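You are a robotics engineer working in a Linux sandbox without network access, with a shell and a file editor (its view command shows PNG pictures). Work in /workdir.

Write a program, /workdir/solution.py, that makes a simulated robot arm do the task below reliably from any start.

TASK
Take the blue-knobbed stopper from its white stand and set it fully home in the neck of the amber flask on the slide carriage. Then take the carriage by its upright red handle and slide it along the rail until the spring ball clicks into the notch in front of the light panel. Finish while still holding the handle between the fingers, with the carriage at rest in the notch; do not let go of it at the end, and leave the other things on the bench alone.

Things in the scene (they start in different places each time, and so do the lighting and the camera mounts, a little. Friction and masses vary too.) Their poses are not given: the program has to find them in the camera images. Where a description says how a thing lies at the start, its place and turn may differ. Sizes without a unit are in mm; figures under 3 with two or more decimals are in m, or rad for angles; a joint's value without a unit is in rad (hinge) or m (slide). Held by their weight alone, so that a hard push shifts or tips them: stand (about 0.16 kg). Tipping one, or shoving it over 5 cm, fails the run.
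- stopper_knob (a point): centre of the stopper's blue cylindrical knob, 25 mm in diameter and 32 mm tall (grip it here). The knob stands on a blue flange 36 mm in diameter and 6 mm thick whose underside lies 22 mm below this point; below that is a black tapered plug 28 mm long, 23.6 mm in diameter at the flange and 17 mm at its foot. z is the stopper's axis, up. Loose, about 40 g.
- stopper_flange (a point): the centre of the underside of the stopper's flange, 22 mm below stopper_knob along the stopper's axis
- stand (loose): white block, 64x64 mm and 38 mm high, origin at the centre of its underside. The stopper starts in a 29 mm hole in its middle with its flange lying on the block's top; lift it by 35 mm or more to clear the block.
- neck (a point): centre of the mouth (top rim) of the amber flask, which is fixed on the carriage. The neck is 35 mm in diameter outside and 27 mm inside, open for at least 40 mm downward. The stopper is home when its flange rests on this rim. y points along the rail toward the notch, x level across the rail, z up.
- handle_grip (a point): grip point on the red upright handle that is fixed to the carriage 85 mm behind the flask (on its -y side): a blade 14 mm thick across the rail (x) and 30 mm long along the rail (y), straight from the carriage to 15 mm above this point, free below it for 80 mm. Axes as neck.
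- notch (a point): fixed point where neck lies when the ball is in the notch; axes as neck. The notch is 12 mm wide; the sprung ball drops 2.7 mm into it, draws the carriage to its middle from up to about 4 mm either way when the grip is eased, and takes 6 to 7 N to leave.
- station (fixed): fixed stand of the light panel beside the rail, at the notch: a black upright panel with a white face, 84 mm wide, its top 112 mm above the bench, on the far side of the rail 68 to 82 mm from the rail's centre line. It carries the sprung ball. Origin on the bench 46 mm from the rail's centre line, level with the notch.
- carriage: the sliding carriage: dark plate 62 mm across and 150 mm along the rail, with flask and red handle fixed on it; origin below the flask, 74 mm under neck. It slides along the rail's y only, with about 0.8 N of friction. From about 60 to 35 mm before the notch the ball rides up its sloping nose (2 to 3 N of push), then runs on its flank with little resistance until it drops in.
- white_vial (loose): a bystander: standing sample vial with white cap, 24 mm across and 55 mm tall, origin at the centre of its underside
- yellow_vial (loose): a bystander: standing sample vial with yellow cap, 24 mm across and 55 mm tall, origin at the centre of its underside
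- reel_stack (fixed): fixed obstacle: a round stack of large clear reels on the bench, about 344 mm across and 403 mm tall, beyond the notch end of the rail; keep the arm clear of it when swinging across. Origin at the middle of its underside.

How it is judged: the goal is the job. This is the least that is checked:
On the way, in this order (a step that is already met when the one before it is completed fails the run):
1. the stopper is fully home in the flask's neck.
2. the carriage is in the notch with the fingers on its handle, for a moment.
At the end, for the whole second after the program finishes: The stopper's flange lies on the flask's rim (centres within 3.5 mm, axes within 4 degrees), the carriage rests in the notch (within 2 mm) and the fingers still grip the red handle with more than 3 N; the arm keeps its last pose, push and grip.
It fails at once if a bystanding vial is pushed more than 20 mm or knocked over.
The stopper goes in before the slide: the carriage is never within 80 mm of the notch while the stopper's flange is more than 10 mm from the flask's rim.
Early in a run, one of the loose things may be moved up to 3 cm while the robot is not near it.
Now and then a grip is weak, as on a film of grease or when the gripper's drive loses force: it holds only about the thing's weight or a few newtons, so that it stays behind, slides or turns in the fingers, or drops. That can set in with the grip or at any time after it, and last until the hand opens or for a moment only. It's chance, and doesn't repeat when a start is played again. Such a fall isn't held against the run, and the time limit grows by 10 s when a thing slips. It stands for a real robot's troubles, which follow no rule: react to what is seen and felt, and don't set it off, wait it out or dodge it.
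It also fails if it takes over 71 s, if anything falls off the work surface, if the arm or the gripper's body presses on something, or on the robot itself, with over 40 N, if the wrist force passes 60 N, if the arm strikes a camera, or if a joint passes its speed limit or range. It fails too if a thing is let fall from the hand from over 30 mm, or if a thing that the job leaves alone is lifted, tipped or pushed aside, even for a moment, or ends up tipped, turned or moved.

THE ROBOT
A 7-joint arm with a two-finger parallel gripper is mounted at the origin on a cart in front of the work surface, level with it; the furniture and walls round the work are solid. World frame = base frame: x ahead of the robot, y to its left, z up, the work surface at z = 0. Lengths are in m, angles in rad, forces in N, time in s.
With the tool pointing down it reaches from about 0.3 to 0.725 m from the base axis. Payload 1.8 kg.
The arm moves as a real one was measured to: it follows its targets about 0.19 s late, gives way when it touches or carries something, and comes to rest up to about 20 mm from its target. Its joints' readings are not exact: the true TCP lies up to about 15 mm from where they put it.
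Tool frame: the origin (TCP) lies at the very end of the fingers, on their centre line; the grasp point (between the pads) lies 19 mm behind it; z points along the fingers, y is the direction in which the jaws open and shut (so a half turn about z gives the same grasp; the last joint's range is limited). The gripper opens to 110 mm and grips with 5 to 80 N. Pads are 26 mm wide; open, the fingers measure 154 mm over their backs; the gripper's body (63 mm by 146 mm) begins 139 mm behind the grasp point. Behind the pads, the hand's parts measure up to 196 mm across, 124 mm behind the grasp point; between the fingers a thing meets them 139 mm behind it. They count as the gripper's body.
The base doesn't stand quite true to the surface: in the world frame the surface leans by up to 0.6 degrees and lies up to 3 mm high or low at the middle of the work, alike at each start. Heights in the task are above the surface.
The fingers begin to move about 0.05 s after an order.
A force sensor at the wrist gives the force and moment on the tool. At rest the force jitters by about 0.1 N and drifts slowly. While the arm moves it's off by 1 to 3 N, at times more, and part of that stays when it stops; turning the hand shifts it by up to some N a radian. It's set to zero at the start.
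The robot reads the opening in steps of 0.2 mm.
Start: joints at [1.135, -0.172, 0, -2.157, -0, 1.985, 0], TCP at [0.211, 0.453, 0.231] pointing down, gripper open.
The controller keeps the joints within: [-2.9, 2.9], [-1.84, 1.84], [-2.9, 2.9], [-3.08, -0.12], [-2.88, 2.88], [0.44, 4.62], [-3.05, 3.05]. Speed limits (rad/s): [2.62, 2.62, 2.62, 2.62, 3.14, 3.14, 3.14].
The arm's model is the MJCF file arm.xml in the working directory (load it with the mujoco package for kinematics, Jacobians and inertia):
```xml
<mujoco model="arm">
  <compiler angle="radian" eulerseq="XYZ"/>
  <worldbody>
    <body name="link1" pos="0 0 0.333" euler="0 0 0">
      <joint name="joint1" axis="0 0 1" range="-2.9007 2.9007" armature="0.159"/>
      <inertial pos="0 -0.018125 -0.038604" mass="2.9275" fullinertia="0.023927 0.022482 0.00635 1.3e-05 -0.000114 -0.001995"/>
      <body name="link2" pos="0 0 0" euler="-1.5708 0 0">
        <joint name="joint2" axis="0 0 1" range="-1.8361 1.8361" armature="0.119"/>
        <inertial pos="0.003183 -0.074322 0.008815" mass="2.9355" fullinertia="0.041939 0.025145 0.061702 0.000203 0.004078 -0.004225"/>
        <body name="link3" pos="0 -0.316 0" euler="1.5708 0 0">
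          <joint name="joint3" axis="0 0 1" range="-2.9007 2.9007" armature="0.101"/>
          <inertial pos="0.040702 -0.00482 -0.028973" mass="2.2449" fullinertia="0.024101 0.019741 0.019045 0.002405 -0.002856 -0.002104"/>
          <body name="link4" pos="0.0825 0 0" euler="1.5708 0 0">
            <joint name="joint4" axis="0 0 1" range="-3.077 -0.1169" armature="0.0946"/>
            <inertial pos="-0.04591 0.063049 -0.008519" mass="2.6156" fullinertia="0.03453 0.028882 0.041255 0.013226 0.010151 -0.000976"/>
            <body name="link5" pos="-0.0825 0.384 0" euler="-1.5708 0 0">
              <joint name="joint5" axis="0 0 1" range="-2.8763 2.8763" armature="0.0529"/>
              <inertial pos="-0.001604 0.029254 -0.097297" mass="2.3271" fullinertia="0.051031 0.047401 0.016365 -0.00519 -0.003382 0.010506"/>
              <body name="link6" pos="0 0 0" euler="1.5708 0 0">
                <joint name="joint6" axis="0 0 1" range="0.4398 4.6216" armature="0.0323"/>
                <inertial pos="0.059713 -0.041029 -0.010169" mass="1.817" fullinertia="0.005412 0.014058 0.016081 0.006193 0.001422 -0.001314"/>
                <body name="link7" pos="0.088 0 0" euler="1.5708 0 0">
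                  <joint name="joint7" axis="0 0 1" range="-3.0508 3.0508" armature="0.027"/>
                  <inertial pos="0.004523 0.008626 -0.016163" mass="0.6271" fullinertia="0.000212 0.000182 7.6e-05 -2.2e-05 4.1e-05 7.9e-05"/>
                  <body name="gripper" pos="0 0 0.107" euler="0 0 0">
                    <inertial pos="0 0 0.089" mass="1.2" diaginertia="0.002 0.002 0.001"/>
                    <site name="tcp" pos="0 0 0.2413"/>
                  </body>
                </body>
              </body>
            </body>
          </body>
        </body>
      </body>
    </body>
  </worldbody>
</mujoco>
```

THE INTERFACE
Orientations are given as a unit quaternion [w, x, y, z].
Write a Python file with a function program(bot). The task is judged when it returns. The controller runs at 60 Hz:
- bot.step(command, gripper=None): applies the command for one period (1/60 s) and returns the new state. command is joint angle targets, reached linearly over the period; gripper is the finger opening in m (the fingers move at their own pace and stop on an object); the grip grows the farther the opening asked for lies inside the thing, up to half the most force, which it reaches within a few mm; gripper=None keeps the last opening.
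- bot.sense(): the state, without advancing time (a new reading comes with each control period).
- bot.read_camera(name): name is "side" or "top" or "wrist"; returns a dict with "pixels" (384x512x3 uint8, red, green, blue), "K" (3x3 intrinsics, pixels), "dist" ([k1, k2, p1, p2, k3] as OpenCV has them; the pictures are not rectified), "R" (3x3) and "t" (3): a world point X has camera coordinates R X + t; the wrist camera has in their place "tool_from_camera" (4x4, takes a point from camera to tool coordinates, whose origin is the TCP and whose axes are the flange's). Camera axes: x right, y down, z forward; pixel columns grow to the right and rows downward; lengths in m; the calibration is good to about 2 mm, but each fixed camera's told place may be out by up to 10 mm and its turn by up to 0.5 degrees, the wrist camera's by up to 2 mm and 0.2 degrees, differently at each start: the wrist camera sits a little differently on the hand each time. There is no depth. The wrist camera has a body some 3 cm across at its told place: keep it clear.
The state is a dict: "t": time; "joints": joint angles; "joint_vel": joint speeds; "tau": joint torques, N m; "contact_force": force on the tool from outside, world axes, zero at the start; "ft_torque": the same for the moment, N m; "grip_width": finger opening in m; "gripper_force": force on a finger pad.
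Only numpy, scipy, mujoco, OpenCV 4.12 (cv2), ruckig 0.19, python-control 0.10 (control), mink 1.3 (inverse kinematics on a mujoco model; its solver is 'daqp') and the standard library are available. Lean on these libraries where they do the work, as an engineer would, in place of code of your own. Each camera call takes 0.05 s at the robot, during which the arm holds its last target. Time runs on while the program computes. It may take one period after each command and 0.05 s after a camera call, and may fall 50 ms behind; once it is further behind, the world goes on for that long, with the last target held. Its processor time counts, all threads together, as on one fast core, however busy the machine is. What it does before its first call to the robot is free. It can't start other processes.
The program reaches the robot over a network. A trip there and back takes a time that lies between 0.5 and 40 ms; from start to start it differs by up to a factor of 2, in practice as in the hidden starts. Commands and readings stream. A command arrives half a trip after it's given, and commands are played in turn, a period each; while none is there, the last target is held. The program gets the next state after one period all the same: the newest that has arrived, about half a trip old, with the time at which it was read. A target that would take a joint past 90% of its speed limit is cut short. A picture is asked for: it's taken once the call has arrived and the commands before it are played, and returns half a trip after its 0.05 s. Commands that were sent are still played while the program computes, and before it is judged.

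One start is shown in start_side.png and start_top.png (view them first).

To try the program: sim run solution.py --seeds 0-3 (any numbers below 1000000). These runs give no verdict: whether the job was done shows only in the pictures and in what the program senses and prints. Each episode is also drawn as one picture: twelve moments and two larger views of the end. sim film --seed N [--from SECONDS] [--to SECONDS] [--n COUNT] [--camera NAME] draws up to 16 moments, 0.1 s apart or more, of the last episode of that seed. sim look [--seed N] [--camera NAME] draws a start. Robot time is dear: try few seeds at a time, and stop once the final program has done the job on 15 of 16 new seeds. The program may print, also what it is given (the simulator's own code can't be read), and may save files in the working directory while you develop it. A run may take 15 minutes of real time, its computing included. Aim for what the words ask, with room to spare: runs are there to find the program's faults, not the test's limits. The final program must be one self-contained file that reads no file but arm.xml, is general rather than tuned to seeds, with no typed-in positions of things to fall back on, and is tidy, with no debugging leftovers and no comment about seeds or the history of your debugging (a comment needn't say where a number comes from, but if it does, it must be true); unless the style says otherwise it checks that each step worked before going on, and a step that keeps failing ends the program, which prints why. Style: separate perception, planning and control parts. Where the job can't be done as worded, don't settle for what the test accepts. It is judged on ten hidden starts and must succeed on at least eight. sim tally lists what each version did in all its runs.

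View /workdir/start_side.png

View /workdir/start_top.png

```bash
cd /workdir; ls -la; cat arm.xml | head -5; sim --help; nproc; python -V
```

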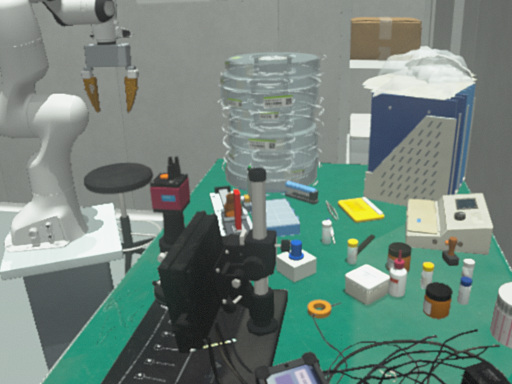

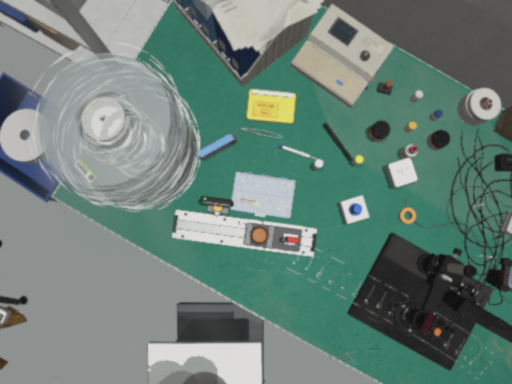

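```text
total 564
drwxr-xr-x  3 agent agent   4096 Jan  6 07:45 .
drwxr-xr-x 23 root  root    4096 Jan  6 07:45 ..
-rw-r--r--  1 agent agent   2519 Jan  1  1970 arm.xml
drwxr-xr-x  2 agent agent   4096 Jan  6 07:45 pics
-rw-r--r--  1 agent agent 297044 Jan  1  1970 start_side.png
-rw-r--r--  1 agent agent 259876 Jan  1  1970 start_top.png
<mujoco model="arm">
  <compiler angle="radian" eulerseq="XYZ"/>
  <worldbody>
    <body name="link1" pos="0 0 0.333" euler="0 0 0">
      <joint name="joint1" axis="0 0 1" range="-2.9007 2.9007" armature="0.159"/>
usage: sim [-h] {run,look,film,tally} ...

positional arguments:
  {run,look,film,tally}

options:
  -h, --help            show this help message and exit
4
Python 3.13.15
```

```bash
cd /workdir; sim run --help; sim look --help; sim film --help; sim tally --help; ls pics; sim tally
```

```text
usage: sim run [-h] [--seeds SEEDS] [--film] program

positional arguments:
  program

options:
  -h, --help     show this help message and exit
  --seeds SEEDS
  --film
usage: sim look [-h] [--seed SEED] [--camera CAMERA]

options:
  -h, --help       show this help message and exit
  --seed SEED
  --camera CAMERA
usage: sim film [-h] [--seed SEED] [--from START] [--to STOP] [--n N]
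                [--camera CAMERA]

options:
  -h, --help       show this help message and exit
  --seed SEED
  --from START
  --to STOP
  --n N
  --camera CAMERA
usage: sim tally [-h] [program]

positional arguments:
  program

options:
  -h, --help  show this help message and exit
no runs yet
```

```bash
cd /workdir; for s in 0 1 2 3; do for c in top side wrist; do sim look --seed $s --camera $c; done; done; ls pics
```

```text
picture: /workdir/pics/look_1.png
picture: /workdir/pics/look_2.png
picture: /workdir/pics/look_3.png
picture: /workdir/pics/look_4.png
picture: /workdir/pics/look_5.png
picture: /workdir/pics/look_6.png
picture: /workdir/pics/look_7.png
picture: /workdir/pics/look_8.png
picture: /workdir/pics/look_9.png
picture: /workdir/pics/look_10.png
picture: /workdir/pics/look_11.png
picture: /workdir/pics/look_12.png
look_1.png
look_10.png
look_11.png
look_12.png
look_2.png
look_3.png
look_4.png
look_5.png
look_6.png
look_7.png
look_8.png
look_9.png
```

```bash
cd /workdir; mkdir -p dev; python -c "
import cv2,numpy as np
ims=[cv2.imread(f'pics/look_{i}.png') for i in range(1,13)]
print([i.shape for i in ims])
cv2.imwrite('dev/m.png',np.vstack([np.hstack(ims[3*i:3*i+3]) for i in range(4)]))
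"
```

View /workdir/dev/m.png

```text
[(384, 512, 3), (384, 512, 3), (384, 512, 3), (384, 512, 3), (384, 512, 3), (384, 512, 3), (384, 512, 3), (384, 512, 3), (384, 512, 3), (384, 512, 3), (384, 512, 3), (384, 512, 3)]
```

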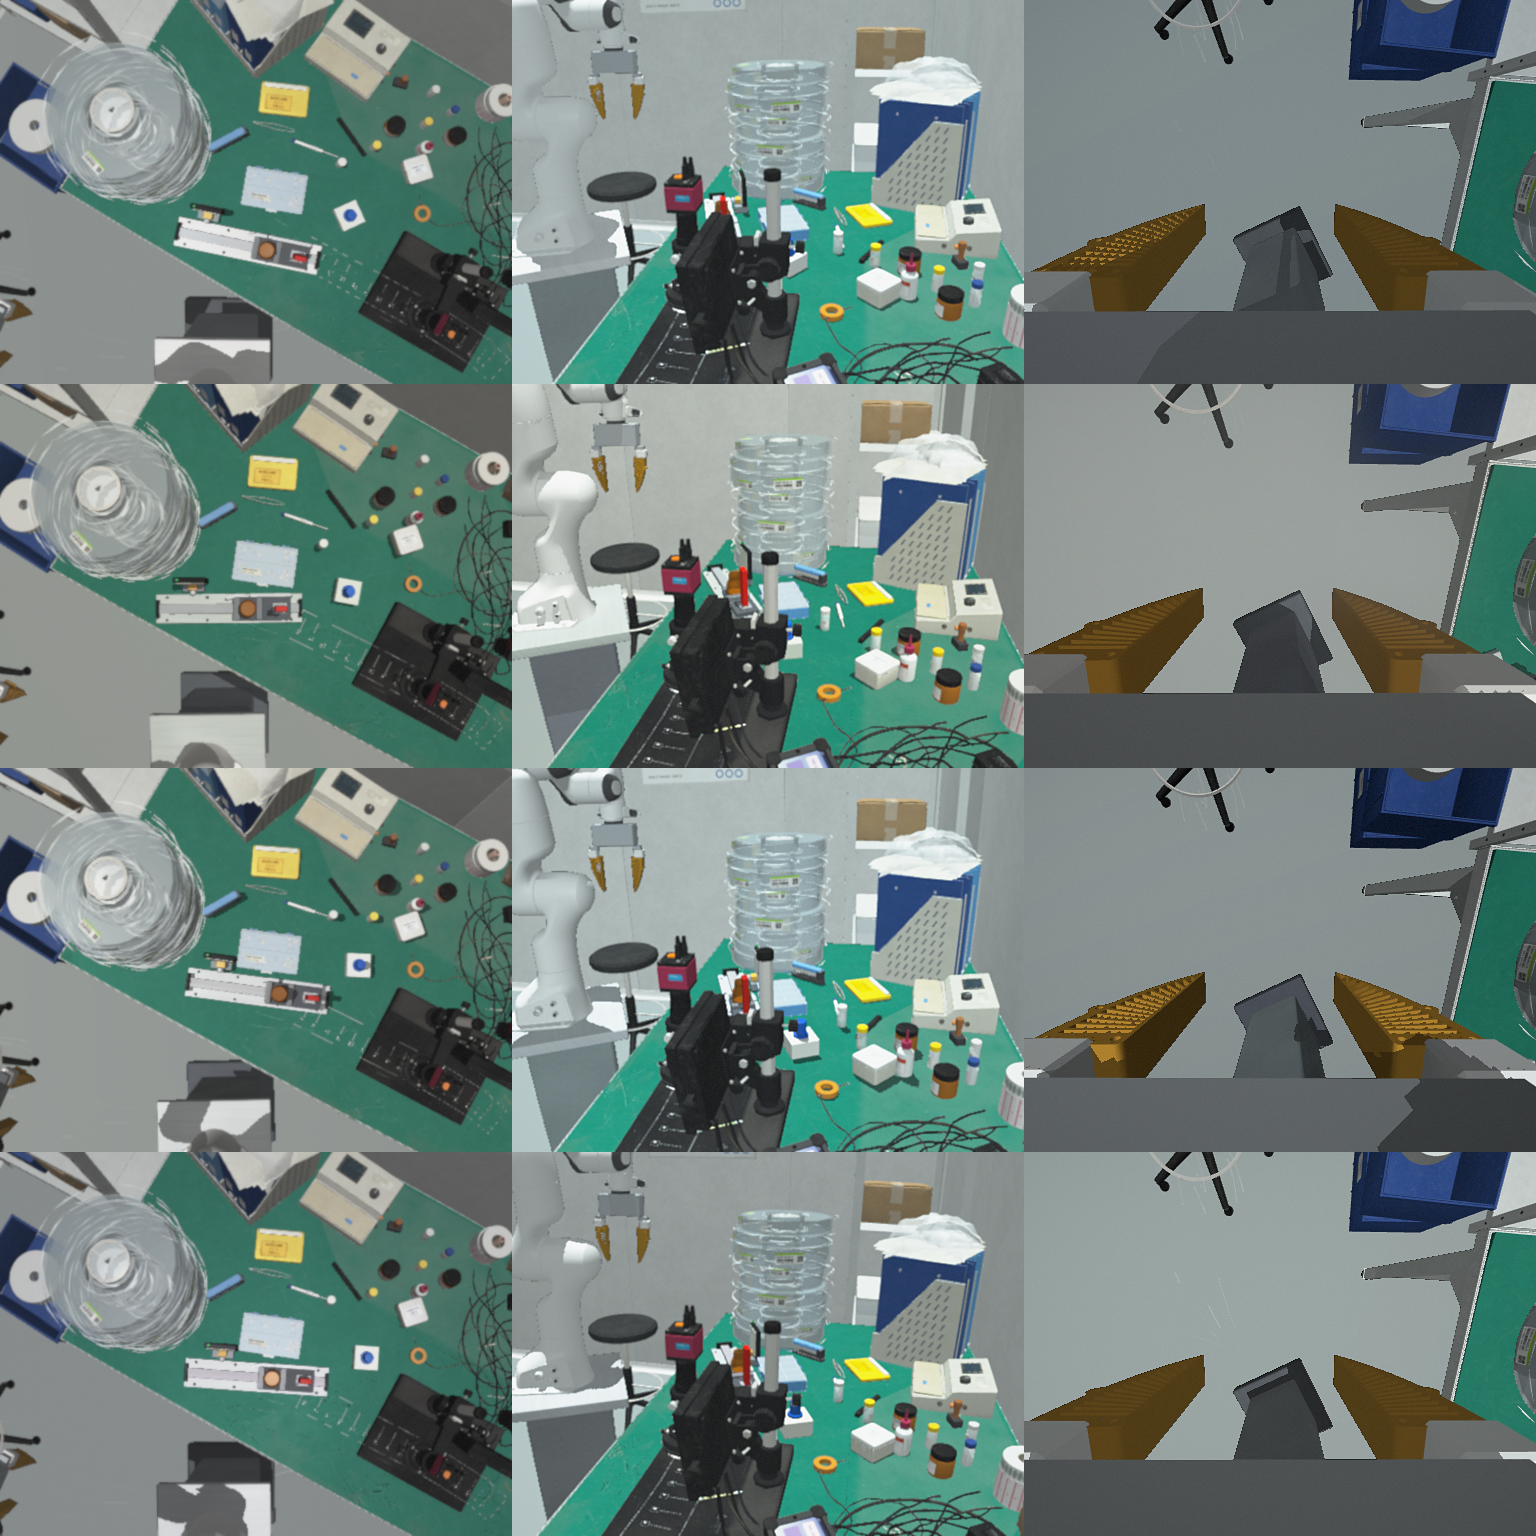

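```bash
cd /workdir; cat > dev/probe0.py <<'E'
import numpy as np, pickle, time
def program(bot):
    np.set_printoptions(precision=4,suppress=True,linewidth=150)
    s=bot.sense(); print(s)
    d={}
    for c in ('top','side','wrist'):
        d[c]=bot.read_camera(c)
        print(c,{k:v for k,v in d[c].items() if k!='pixels'}, bot.sense()['t'])
    pickle.dump(d,open('/workdir/dev/p0.pkl','wb'))
E
sim run dev/probe0.py --seeds 0; ls dev pics
```

```text
seed 0: ran (1.56 s)
  peaks (forces smoothed over 0.04 s; joint_speed as a share of its limit): {'wrist_N': 0.05, 'joint_speed': 0.0}
  printed:
    {'t': 0.0, 'joints': array([ 1.135 , -0.1683,  0.    , -2.1606, -0.    ,  1.9846,  0.    ]), 'joint_vel': array([-0.0016, -0.0006, -0.0012,  0.0002,  0.0006,  0.0024,  0.0001]), 'tau': array([ -0.1092, -27.8922,  -0.2423,  25.9223,   0.7488,   2.8469,   0.0679]), 'contact_force': array([0., 0., 0.]), 'ft_torque': array([-0.0016, -0.001 , -0.0023]), 'gripper_force': 0.0, 'grip_width': 0.110532}
    top {'K': array([[510.8993,   0.    , 263.3471],
           [  0.    , 510.8993, 192.4809],
           [  0.    ,   0.    ,   1.    ]]), 'dist': array([-0.1259,  0.    ,  0.    ,  0.    ,  0.    ]), 'R': array([[-0.0001, -1.    ,  0.0028],
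           [-0.9981, -0.    , -0.0615],
           [ 0.0615, -0.0028, -0.9981]]), 't': array([-0.1385,  0.5591,  1.382 ])} 0.0667
    side {'K': array([[493.7642,   0.    , 260.5902],
           [  0.    , 493.7642, 194.0053],
           [  0.    ,   0.    ,   1.    ]]), 'dist': array([-0.1121,  0.    ,  0.    ,  0.    ,  0.    ]), 'R': array([[ 0.9331, -0.3585, -0.0287],
           [-0.1558, -0.331 , -0.9307],
           [ 0.3241,  0.8729, -0.3647]]), 't': array([-0.5545,  0.1221,  1.3176])} 0.15
    wrist {'K': array([[267.6848,   0.    , 255.4346],
           [  0.    , 267.6848, 193.4647],
           [  0.    ,   0.    ,   1.    ]]), 'dist': array([-0.0004,  0.    ,  0.    ,  0.    ,  0.    ]), 'tool_from_camera': array([[-0.    , -0.9803, -0.1976,  0.0645],
           [ 1.    , -0.    , -0.0001,  0.0083],
           [ 0.0001, -0.1976,  0.9803, -0.2207],
           [ 0.    ,  0.    ,  0.    ,  1.    ]])} 0.2417
1 run
dev:
m.png
p0.pkl
probe0.py

pics:
look_1.png
look_10.png
look_11.png
look_12.png
look_2.png
look_3.png
look_4.png
look_5.png
look_6.png
look_7.png
look_8.png
look_9.png
```

```bash
cd /workdir; cat > dev/g.py <<'E'
import numpy as np, pickle, cv2, mujoco
np.set_printoptions(precision=4,suppress=True,linewidth=150)
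d=pickle.load(open('dev/p0.pkl','rb'))
def ray(c,uv):
    n=cv2.undistortPoints(np.array([[uv]],float),c['K'],c['dist'])[0,0]
    return -c['R'].T@c['t'], c['R'].T@np.r_[n,1]
def bp(c,uv,z):
    o,r=ray(c,uv); return o+r*(z-o[2])/r[2]
def tri(a,b):
    (o1,r1),(o2,r2)=ray(d['top'],a),ray(d['side'],b)
    s=np.linalg.lstsq(np.c_[r1,-r2],o2-o1,rcond=None)[0]
    return o1+s[0]*r1,o2+s[1]*r2
T=d['top']
print(ray(T,(0,0))[0],ray(d['side'],(0,0))[0])
for n,uv,z in [('knob',(350,215),.076),('neck',(266,249),.1),('handle',(300,258),.13),('panel',(212,208),.112),('reel',(108,110),.403),('white',(342,162),.055),('yellow',(377,146),.055),('rail0',(177,232),.02),('rail1',(318,260),.02)]:
    print(n,bp(T,uv,z))
print('magenta cam',tri((440,325),(171,178)))
print('post',tri((440,268),(260,172)))
m=mujoco.MjModel.from_xml_path('arm.xml');D=mujoco.MjData(m)
D.qpos[:]=[1.135, -0.172, 0, -2.157, -0, 1.985, 0];mujoco.mj_forward(m,D);print(D.site_xpos,D.site_xmat.reshape(3,3))
im=T['pixels'][:,:,::-1]
cv2.imwrite('dev/m.png',np.vstack([cv2.resize(im[130:384,150:512],None,fx=4,fy=4,interpolation=cv2.INTER_CUBIC),cv2.resize(d['side']['pixels'][130:384,80:442,::-1],None,fx=4,fy=4,interpolation=cv2.INTER_CUBIC)]))
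E
python dev/g.py
```

View /workdir/dev/m.png

```text
[ 0.4731 -0.1346  1.4141] [ 0.1094 -1.3085  0.5783]
knob [ 0.4962 -0.3662  0.076 ]
neck [ 0.4088 -0.1451  0.1   ]
handle [ 0.3876 -0.2301  0.13  ]
panel [ 0.5136 -0.0073  0.112 ]
reel [0.7033 0.1783 0.403 ]
white [ 0.6388 -0.3497  0.055 ]
yellow [ 0.6826 -0.4456  0.055 ]
rail0 [0.4507 0.0973 0.02  ]
rail1 [ 0.3747 -0.2873  0.02  ]
magenta cam (array([ 0.2497, -0.5257,  0.305 ]), array([ 0.241 , -0.5239,  0.3061]))
post (array([ 0.3743, -0.5289,  0.2966]), array([ 0.3961, -0.5367,  0.2974]))
[[0.211  0.4532 0.2311]] [[ 0.4221  0.9065 -0.    ]
 [ 0.9065 -0.4221  0.    ]
 [-0.     -0.     -1.    ]]
```

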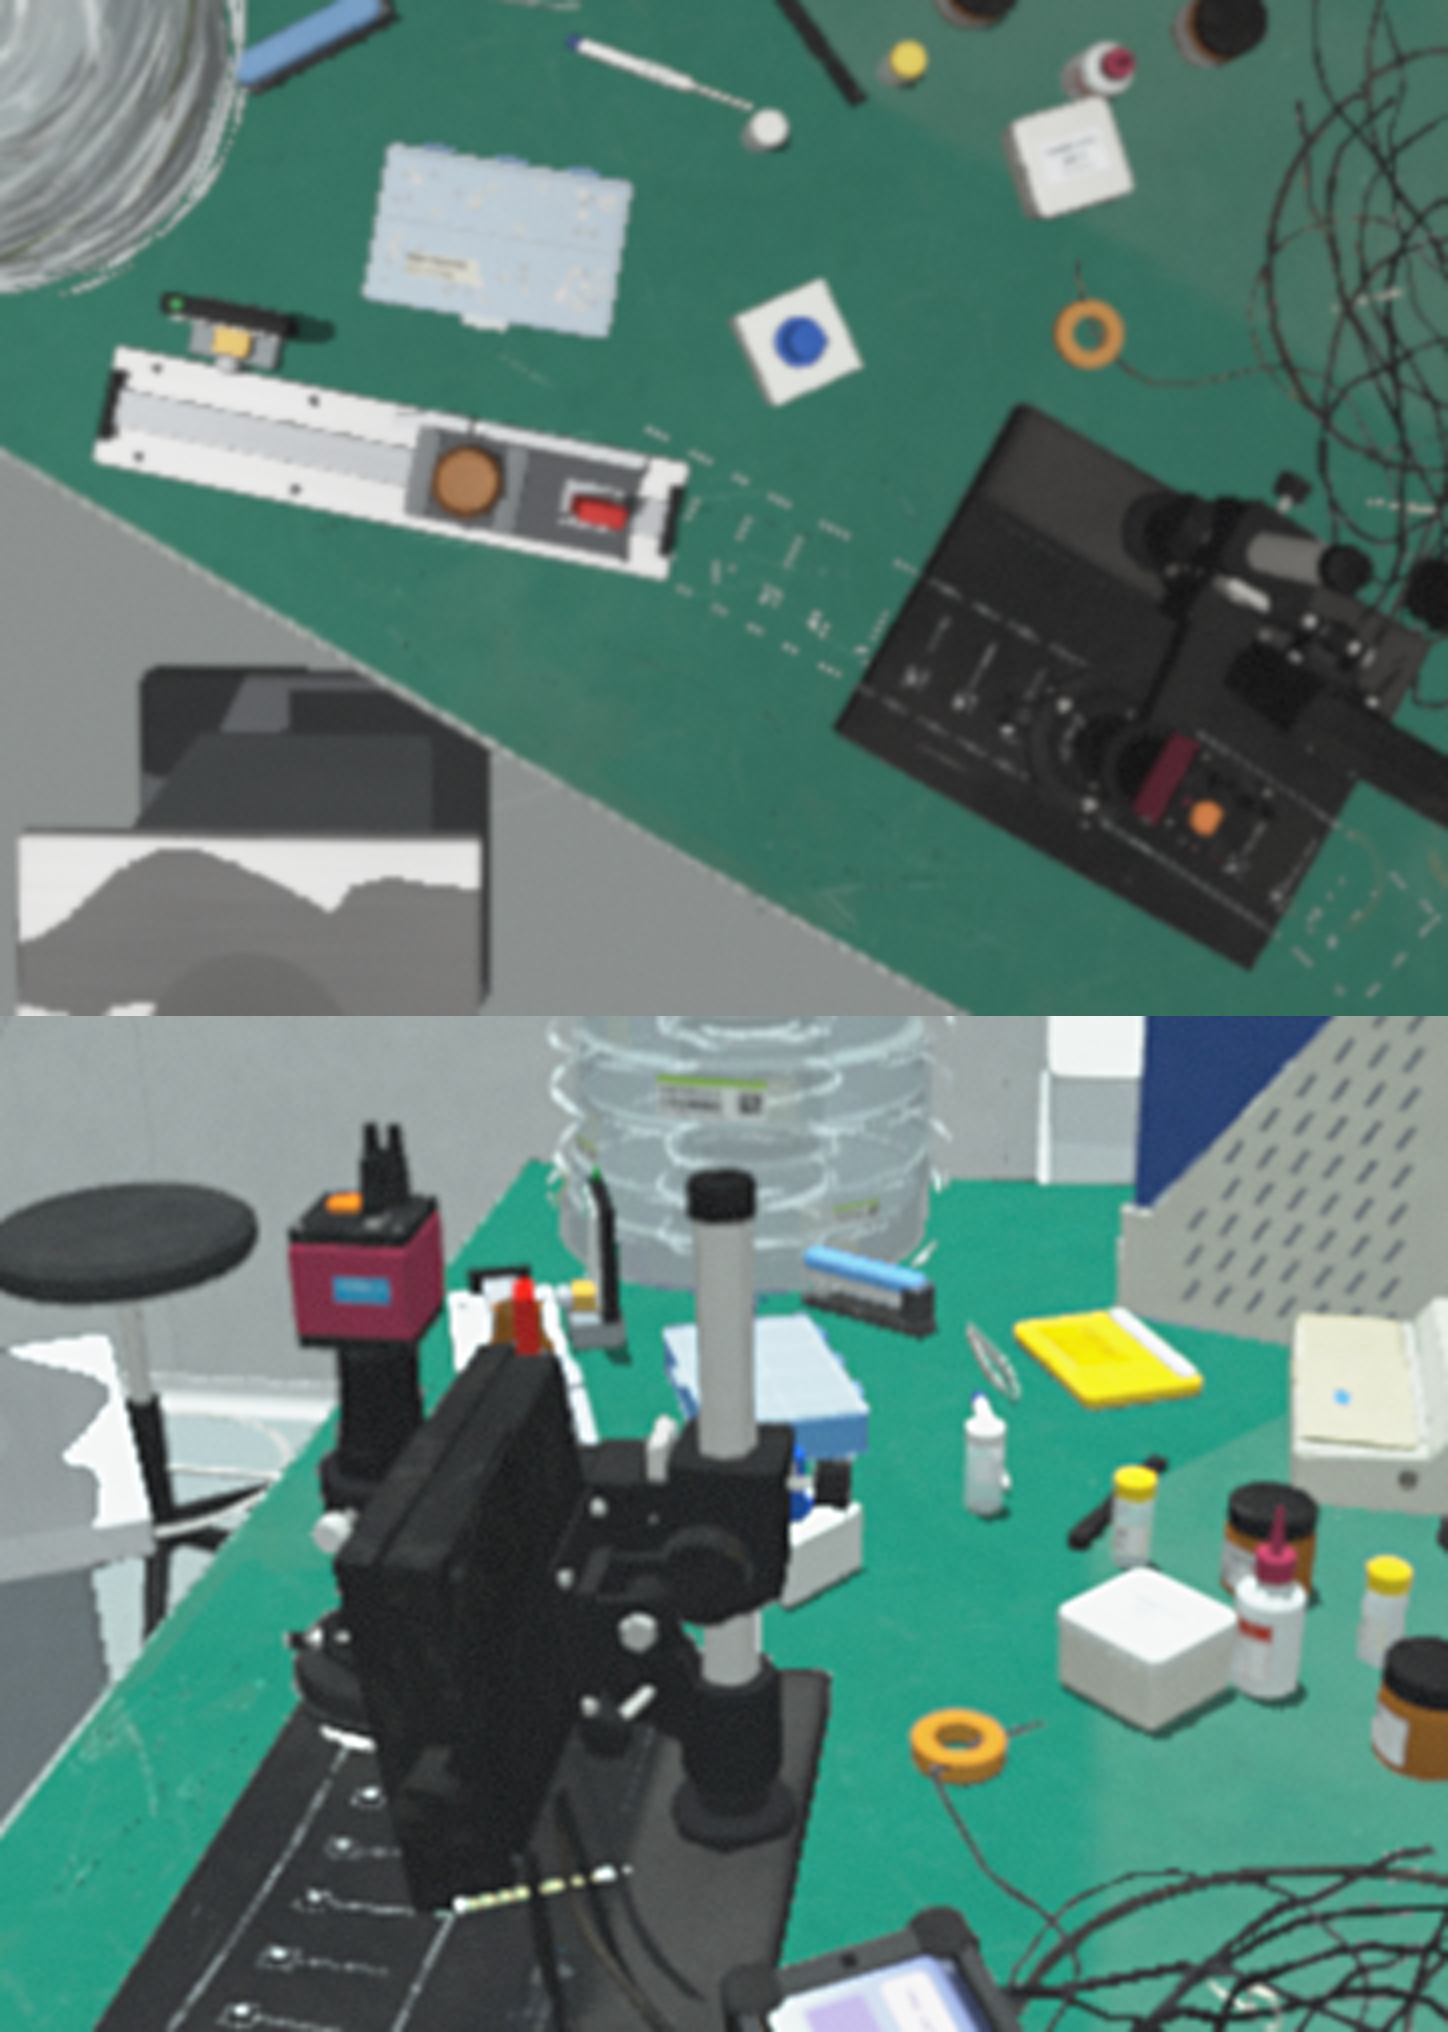

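```bash
cd /workdir; mkdir -p dev/tops; for s in $(seq 0 29); do p=$(sim look --seed $s --camera top | awk '{print $2}'); mv $p dev/tops/$s.png; done; python -c "
import cv2,numpy as np
ims=[cv2.imread(f'dev/tops/{i}.png')[110:300,130:440] for i in range(30)]
cv2.imwrite('dev/m.png',np.vstack([np.hstack(ims[5*i:5*i+5]) for i in range(6)]))
"
```

View /workdir/dev/m.png

```bash
cd /workdir; cat > dev/probe1.py <<'E'
import numpy as np, pickle, time, mujoco, mink
from scipy.spatial.transform import Rotation as Ro
m=mujoco.MjModel.from_xml_path('arm.xml');D=mujoco.MjData(m)
Q0=np.array([1.135, -0.172, 0, -2.157, -0, 1.985, 0])
def fk(q):
    D.qpos[:]=q;mujoco.mj_kinematics(m,D);mujoco.mj_comPos(m,D);return D.site_xpos[0].copy(),D.site_xmat[0].reshape(3,3).copy()
def down(yaw):
    c,s=np.cos(yaw),np.sin(yaw);return np.array([[c,s,0],[s,-c,0],[0,0,-1.]])
def ik(p,R,q):
    q=q.copy()
    for i in range(30):
        P,Rr=fk(q);e=np.r_[p-P,Ro.from_matrix(R@Rr.T).as_rotvec()]
        if np.abs(e).max()<1e-6:break
        J=np.zeros((6,7));mujoco.mj_jacSite(m,D,J[:3],J[3:],0);J[:,2]=0
        q+=np.clip(np.linalg.lstsq(J,e,rcond=None)[0],-.3,.3)
    return q
def program(bot):
    log=[];pics=[];st={'q':Q0.copy()}
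    def step(q,g=None):
        s=bot.step(q,g);log.append((q.copy(),s));st['q']=q.copy();return s
    def mv(q,T,g=None,hold=.6):
        q0=st['q'];n=int(T*60)
        for i in range(1,n+1):
            u=i/n;step(q0+(q-q0)*(10*u**3-15*u**4+6*u**5),g)
        for i in range(int(hold*60)):step(q)
    def pic(n):
        c=bot.read_camera('wrist');pics.append((n,c,bot.sense()))
    def go(p,yaw,T,g=None,hold=.6,n=None):
        mv(ik(np.array(p),down(yaw),st['q']),T,g,hold)
        P,R=fk(bot.sense()['joints']);print(n,np.round((P-p)*1000,1),np.round(np.degrees(Ro.from_matrix(R@down(yaw).T).as_rotvec()),2),np.round(st['q']-bot.sense()['joints'],4))
        if n:pic(n)
    y=1.35
    go([.15,.33,.26],1.135,1,hold=0)
    go([.36,-.05,.26],y,2,n='a')
    go([.41,-.145,.22],y,1,n='b')
    go([.41,-.145,.17],y,1,g=.06,n='c')
    go([.39,-.23,.21],y,1,n='d')
    go([.496,-.366,.20],y,1.2,n='e')
    go([.496,-.366,.13],y,1,n='f')
    # slow ramps
    go([.526,-.366,.13],y,2,n='g')
    go([.496,-.366,.13],y,2,n='h')
    go([.496,-.336,.13],y,2,n='i')
    go([.496,-.366,.13],y,2,g=0.0,n='j')
    go([.496,-.366,.16],y,2,g=0.025,n='k')
    go([.496,-.366,.13],y,2,n='l')
    pickle.dump((log,pics),open('/workdir/dev/p1.pkl','wb'))
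E
sim run dev/probe1.py --seeds 0
```

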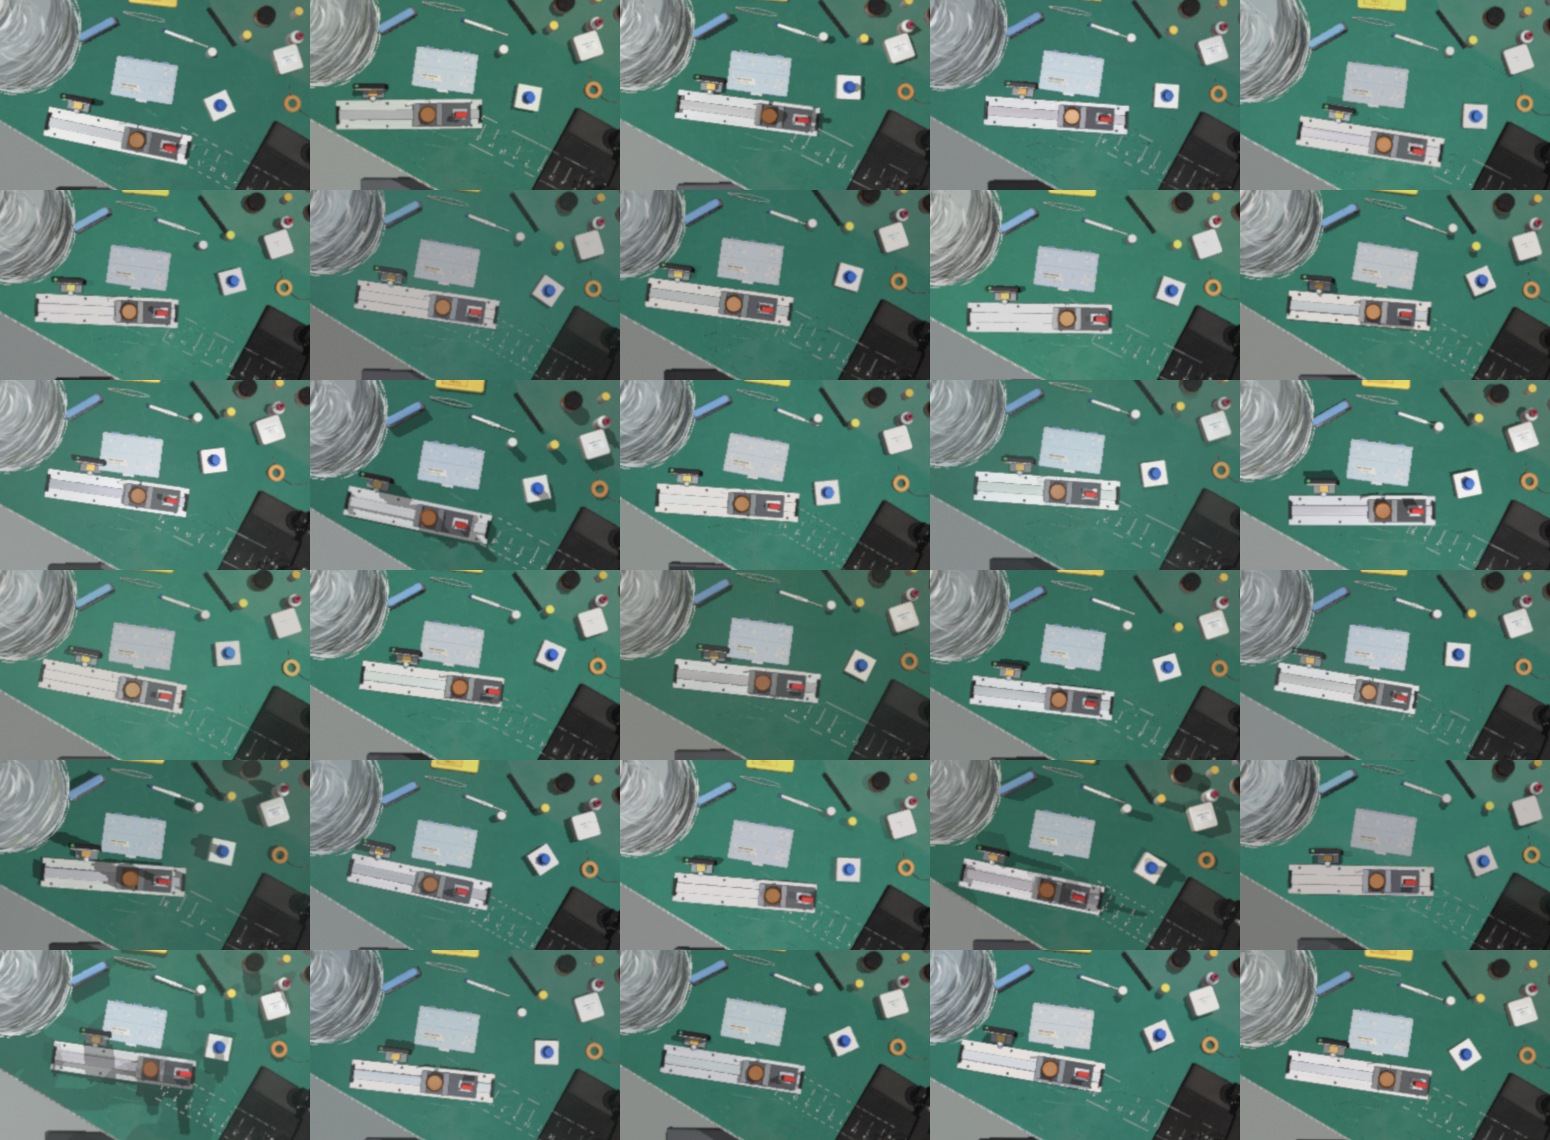

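```text
seed 0: ran (29.77 s, 0.05 s of it while the program computed)
  peaks (forces smoothed over 0.04 s; joint_speed as a share of its limit): {'wrist_N': 1.49, 'joint_speed': 0.46}
  printed:
    None [11.5 16.8  0.5] [-1.    0.47 -0.  ] [ 0.0092 -0.0885  0.     -0.0705 -0.      0.0012  0.0092]
    a [-2.6  1.9 -4. ] [ 0.45  0.8  -0.9 ] [-0.0116 -0.0087  0.0105  0.001  -0.      0.0053 -0.0188]
    b [-7.4  3.6 -7. ] [ 0.52  0.93 -0.94] [-0.01    0.0015  0.0095  0.0156  0.      0.0042 -0.0175]
    c [-5.4  2.8 -3.3] [ 0.61  1.26 -0.94] [-0.01   -0.0092  0.0095 -0.0053 -0.      0.0203 -0.0174]
    d [-1.9  2.1 -6.8] [ 0.03 -0.25 -0.93] [-0.0094  0.0061  0.0085  0.0245  0.     -0.022  -0.0175]
    e [-1.7  1.9 -7.5] [-0.14 -0.04 -0.93] [-0.0096  0.0048  0.0085  0.0266 -0.     -0.0239 -0.0174]
    f [-3.7  3.2 -5.8] [ 0.69  1.17 -0.92] [-0.0095 -0.0139  0.0085 -0.0096  0.      0.0194 -0.0174]
    g [-6.6  1.5 -5.5] [0.12 0.17 0.37] [ 0.0038  0.0094  0.0002  0.028   0.     -0.0149  0.0104]
    h [ 2.3  2.2 -8.4] [ 0.74  1.02 -0.7 ] [-0.0053 -0.0312  0.0002 -0.0275 -0.      0.0183 -0.0174]
    i [-2.1 -2.  -8.1] [0.86 1.24 0.61] [ 0.0047 -0.0312  0.0001 -0.028   0.      0.0232  0.0153]
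    j [-5.5  8.1 -4.8] [ 0.46  0.64 -0.83] [-0.0055  0.0088  0.      0.0226 -0.     -0.0001 -0.02  ]
    k [  2.8   2.1 -11.6] [ 0.04  0.05 -0.83] [-0.0055 -0.015   0.0001  0.0095 -0.     -0.0234 -0.0199]
    l [-2.5  6.  -2.5] [ 0.73  1.02 -0.83] [-0.0055 -0.0065  0.     -0.0076  0.      0.0229 -0.0199]
seed 0 drawn, picture: /workdir/pics/film_2_0.png
1 run
```

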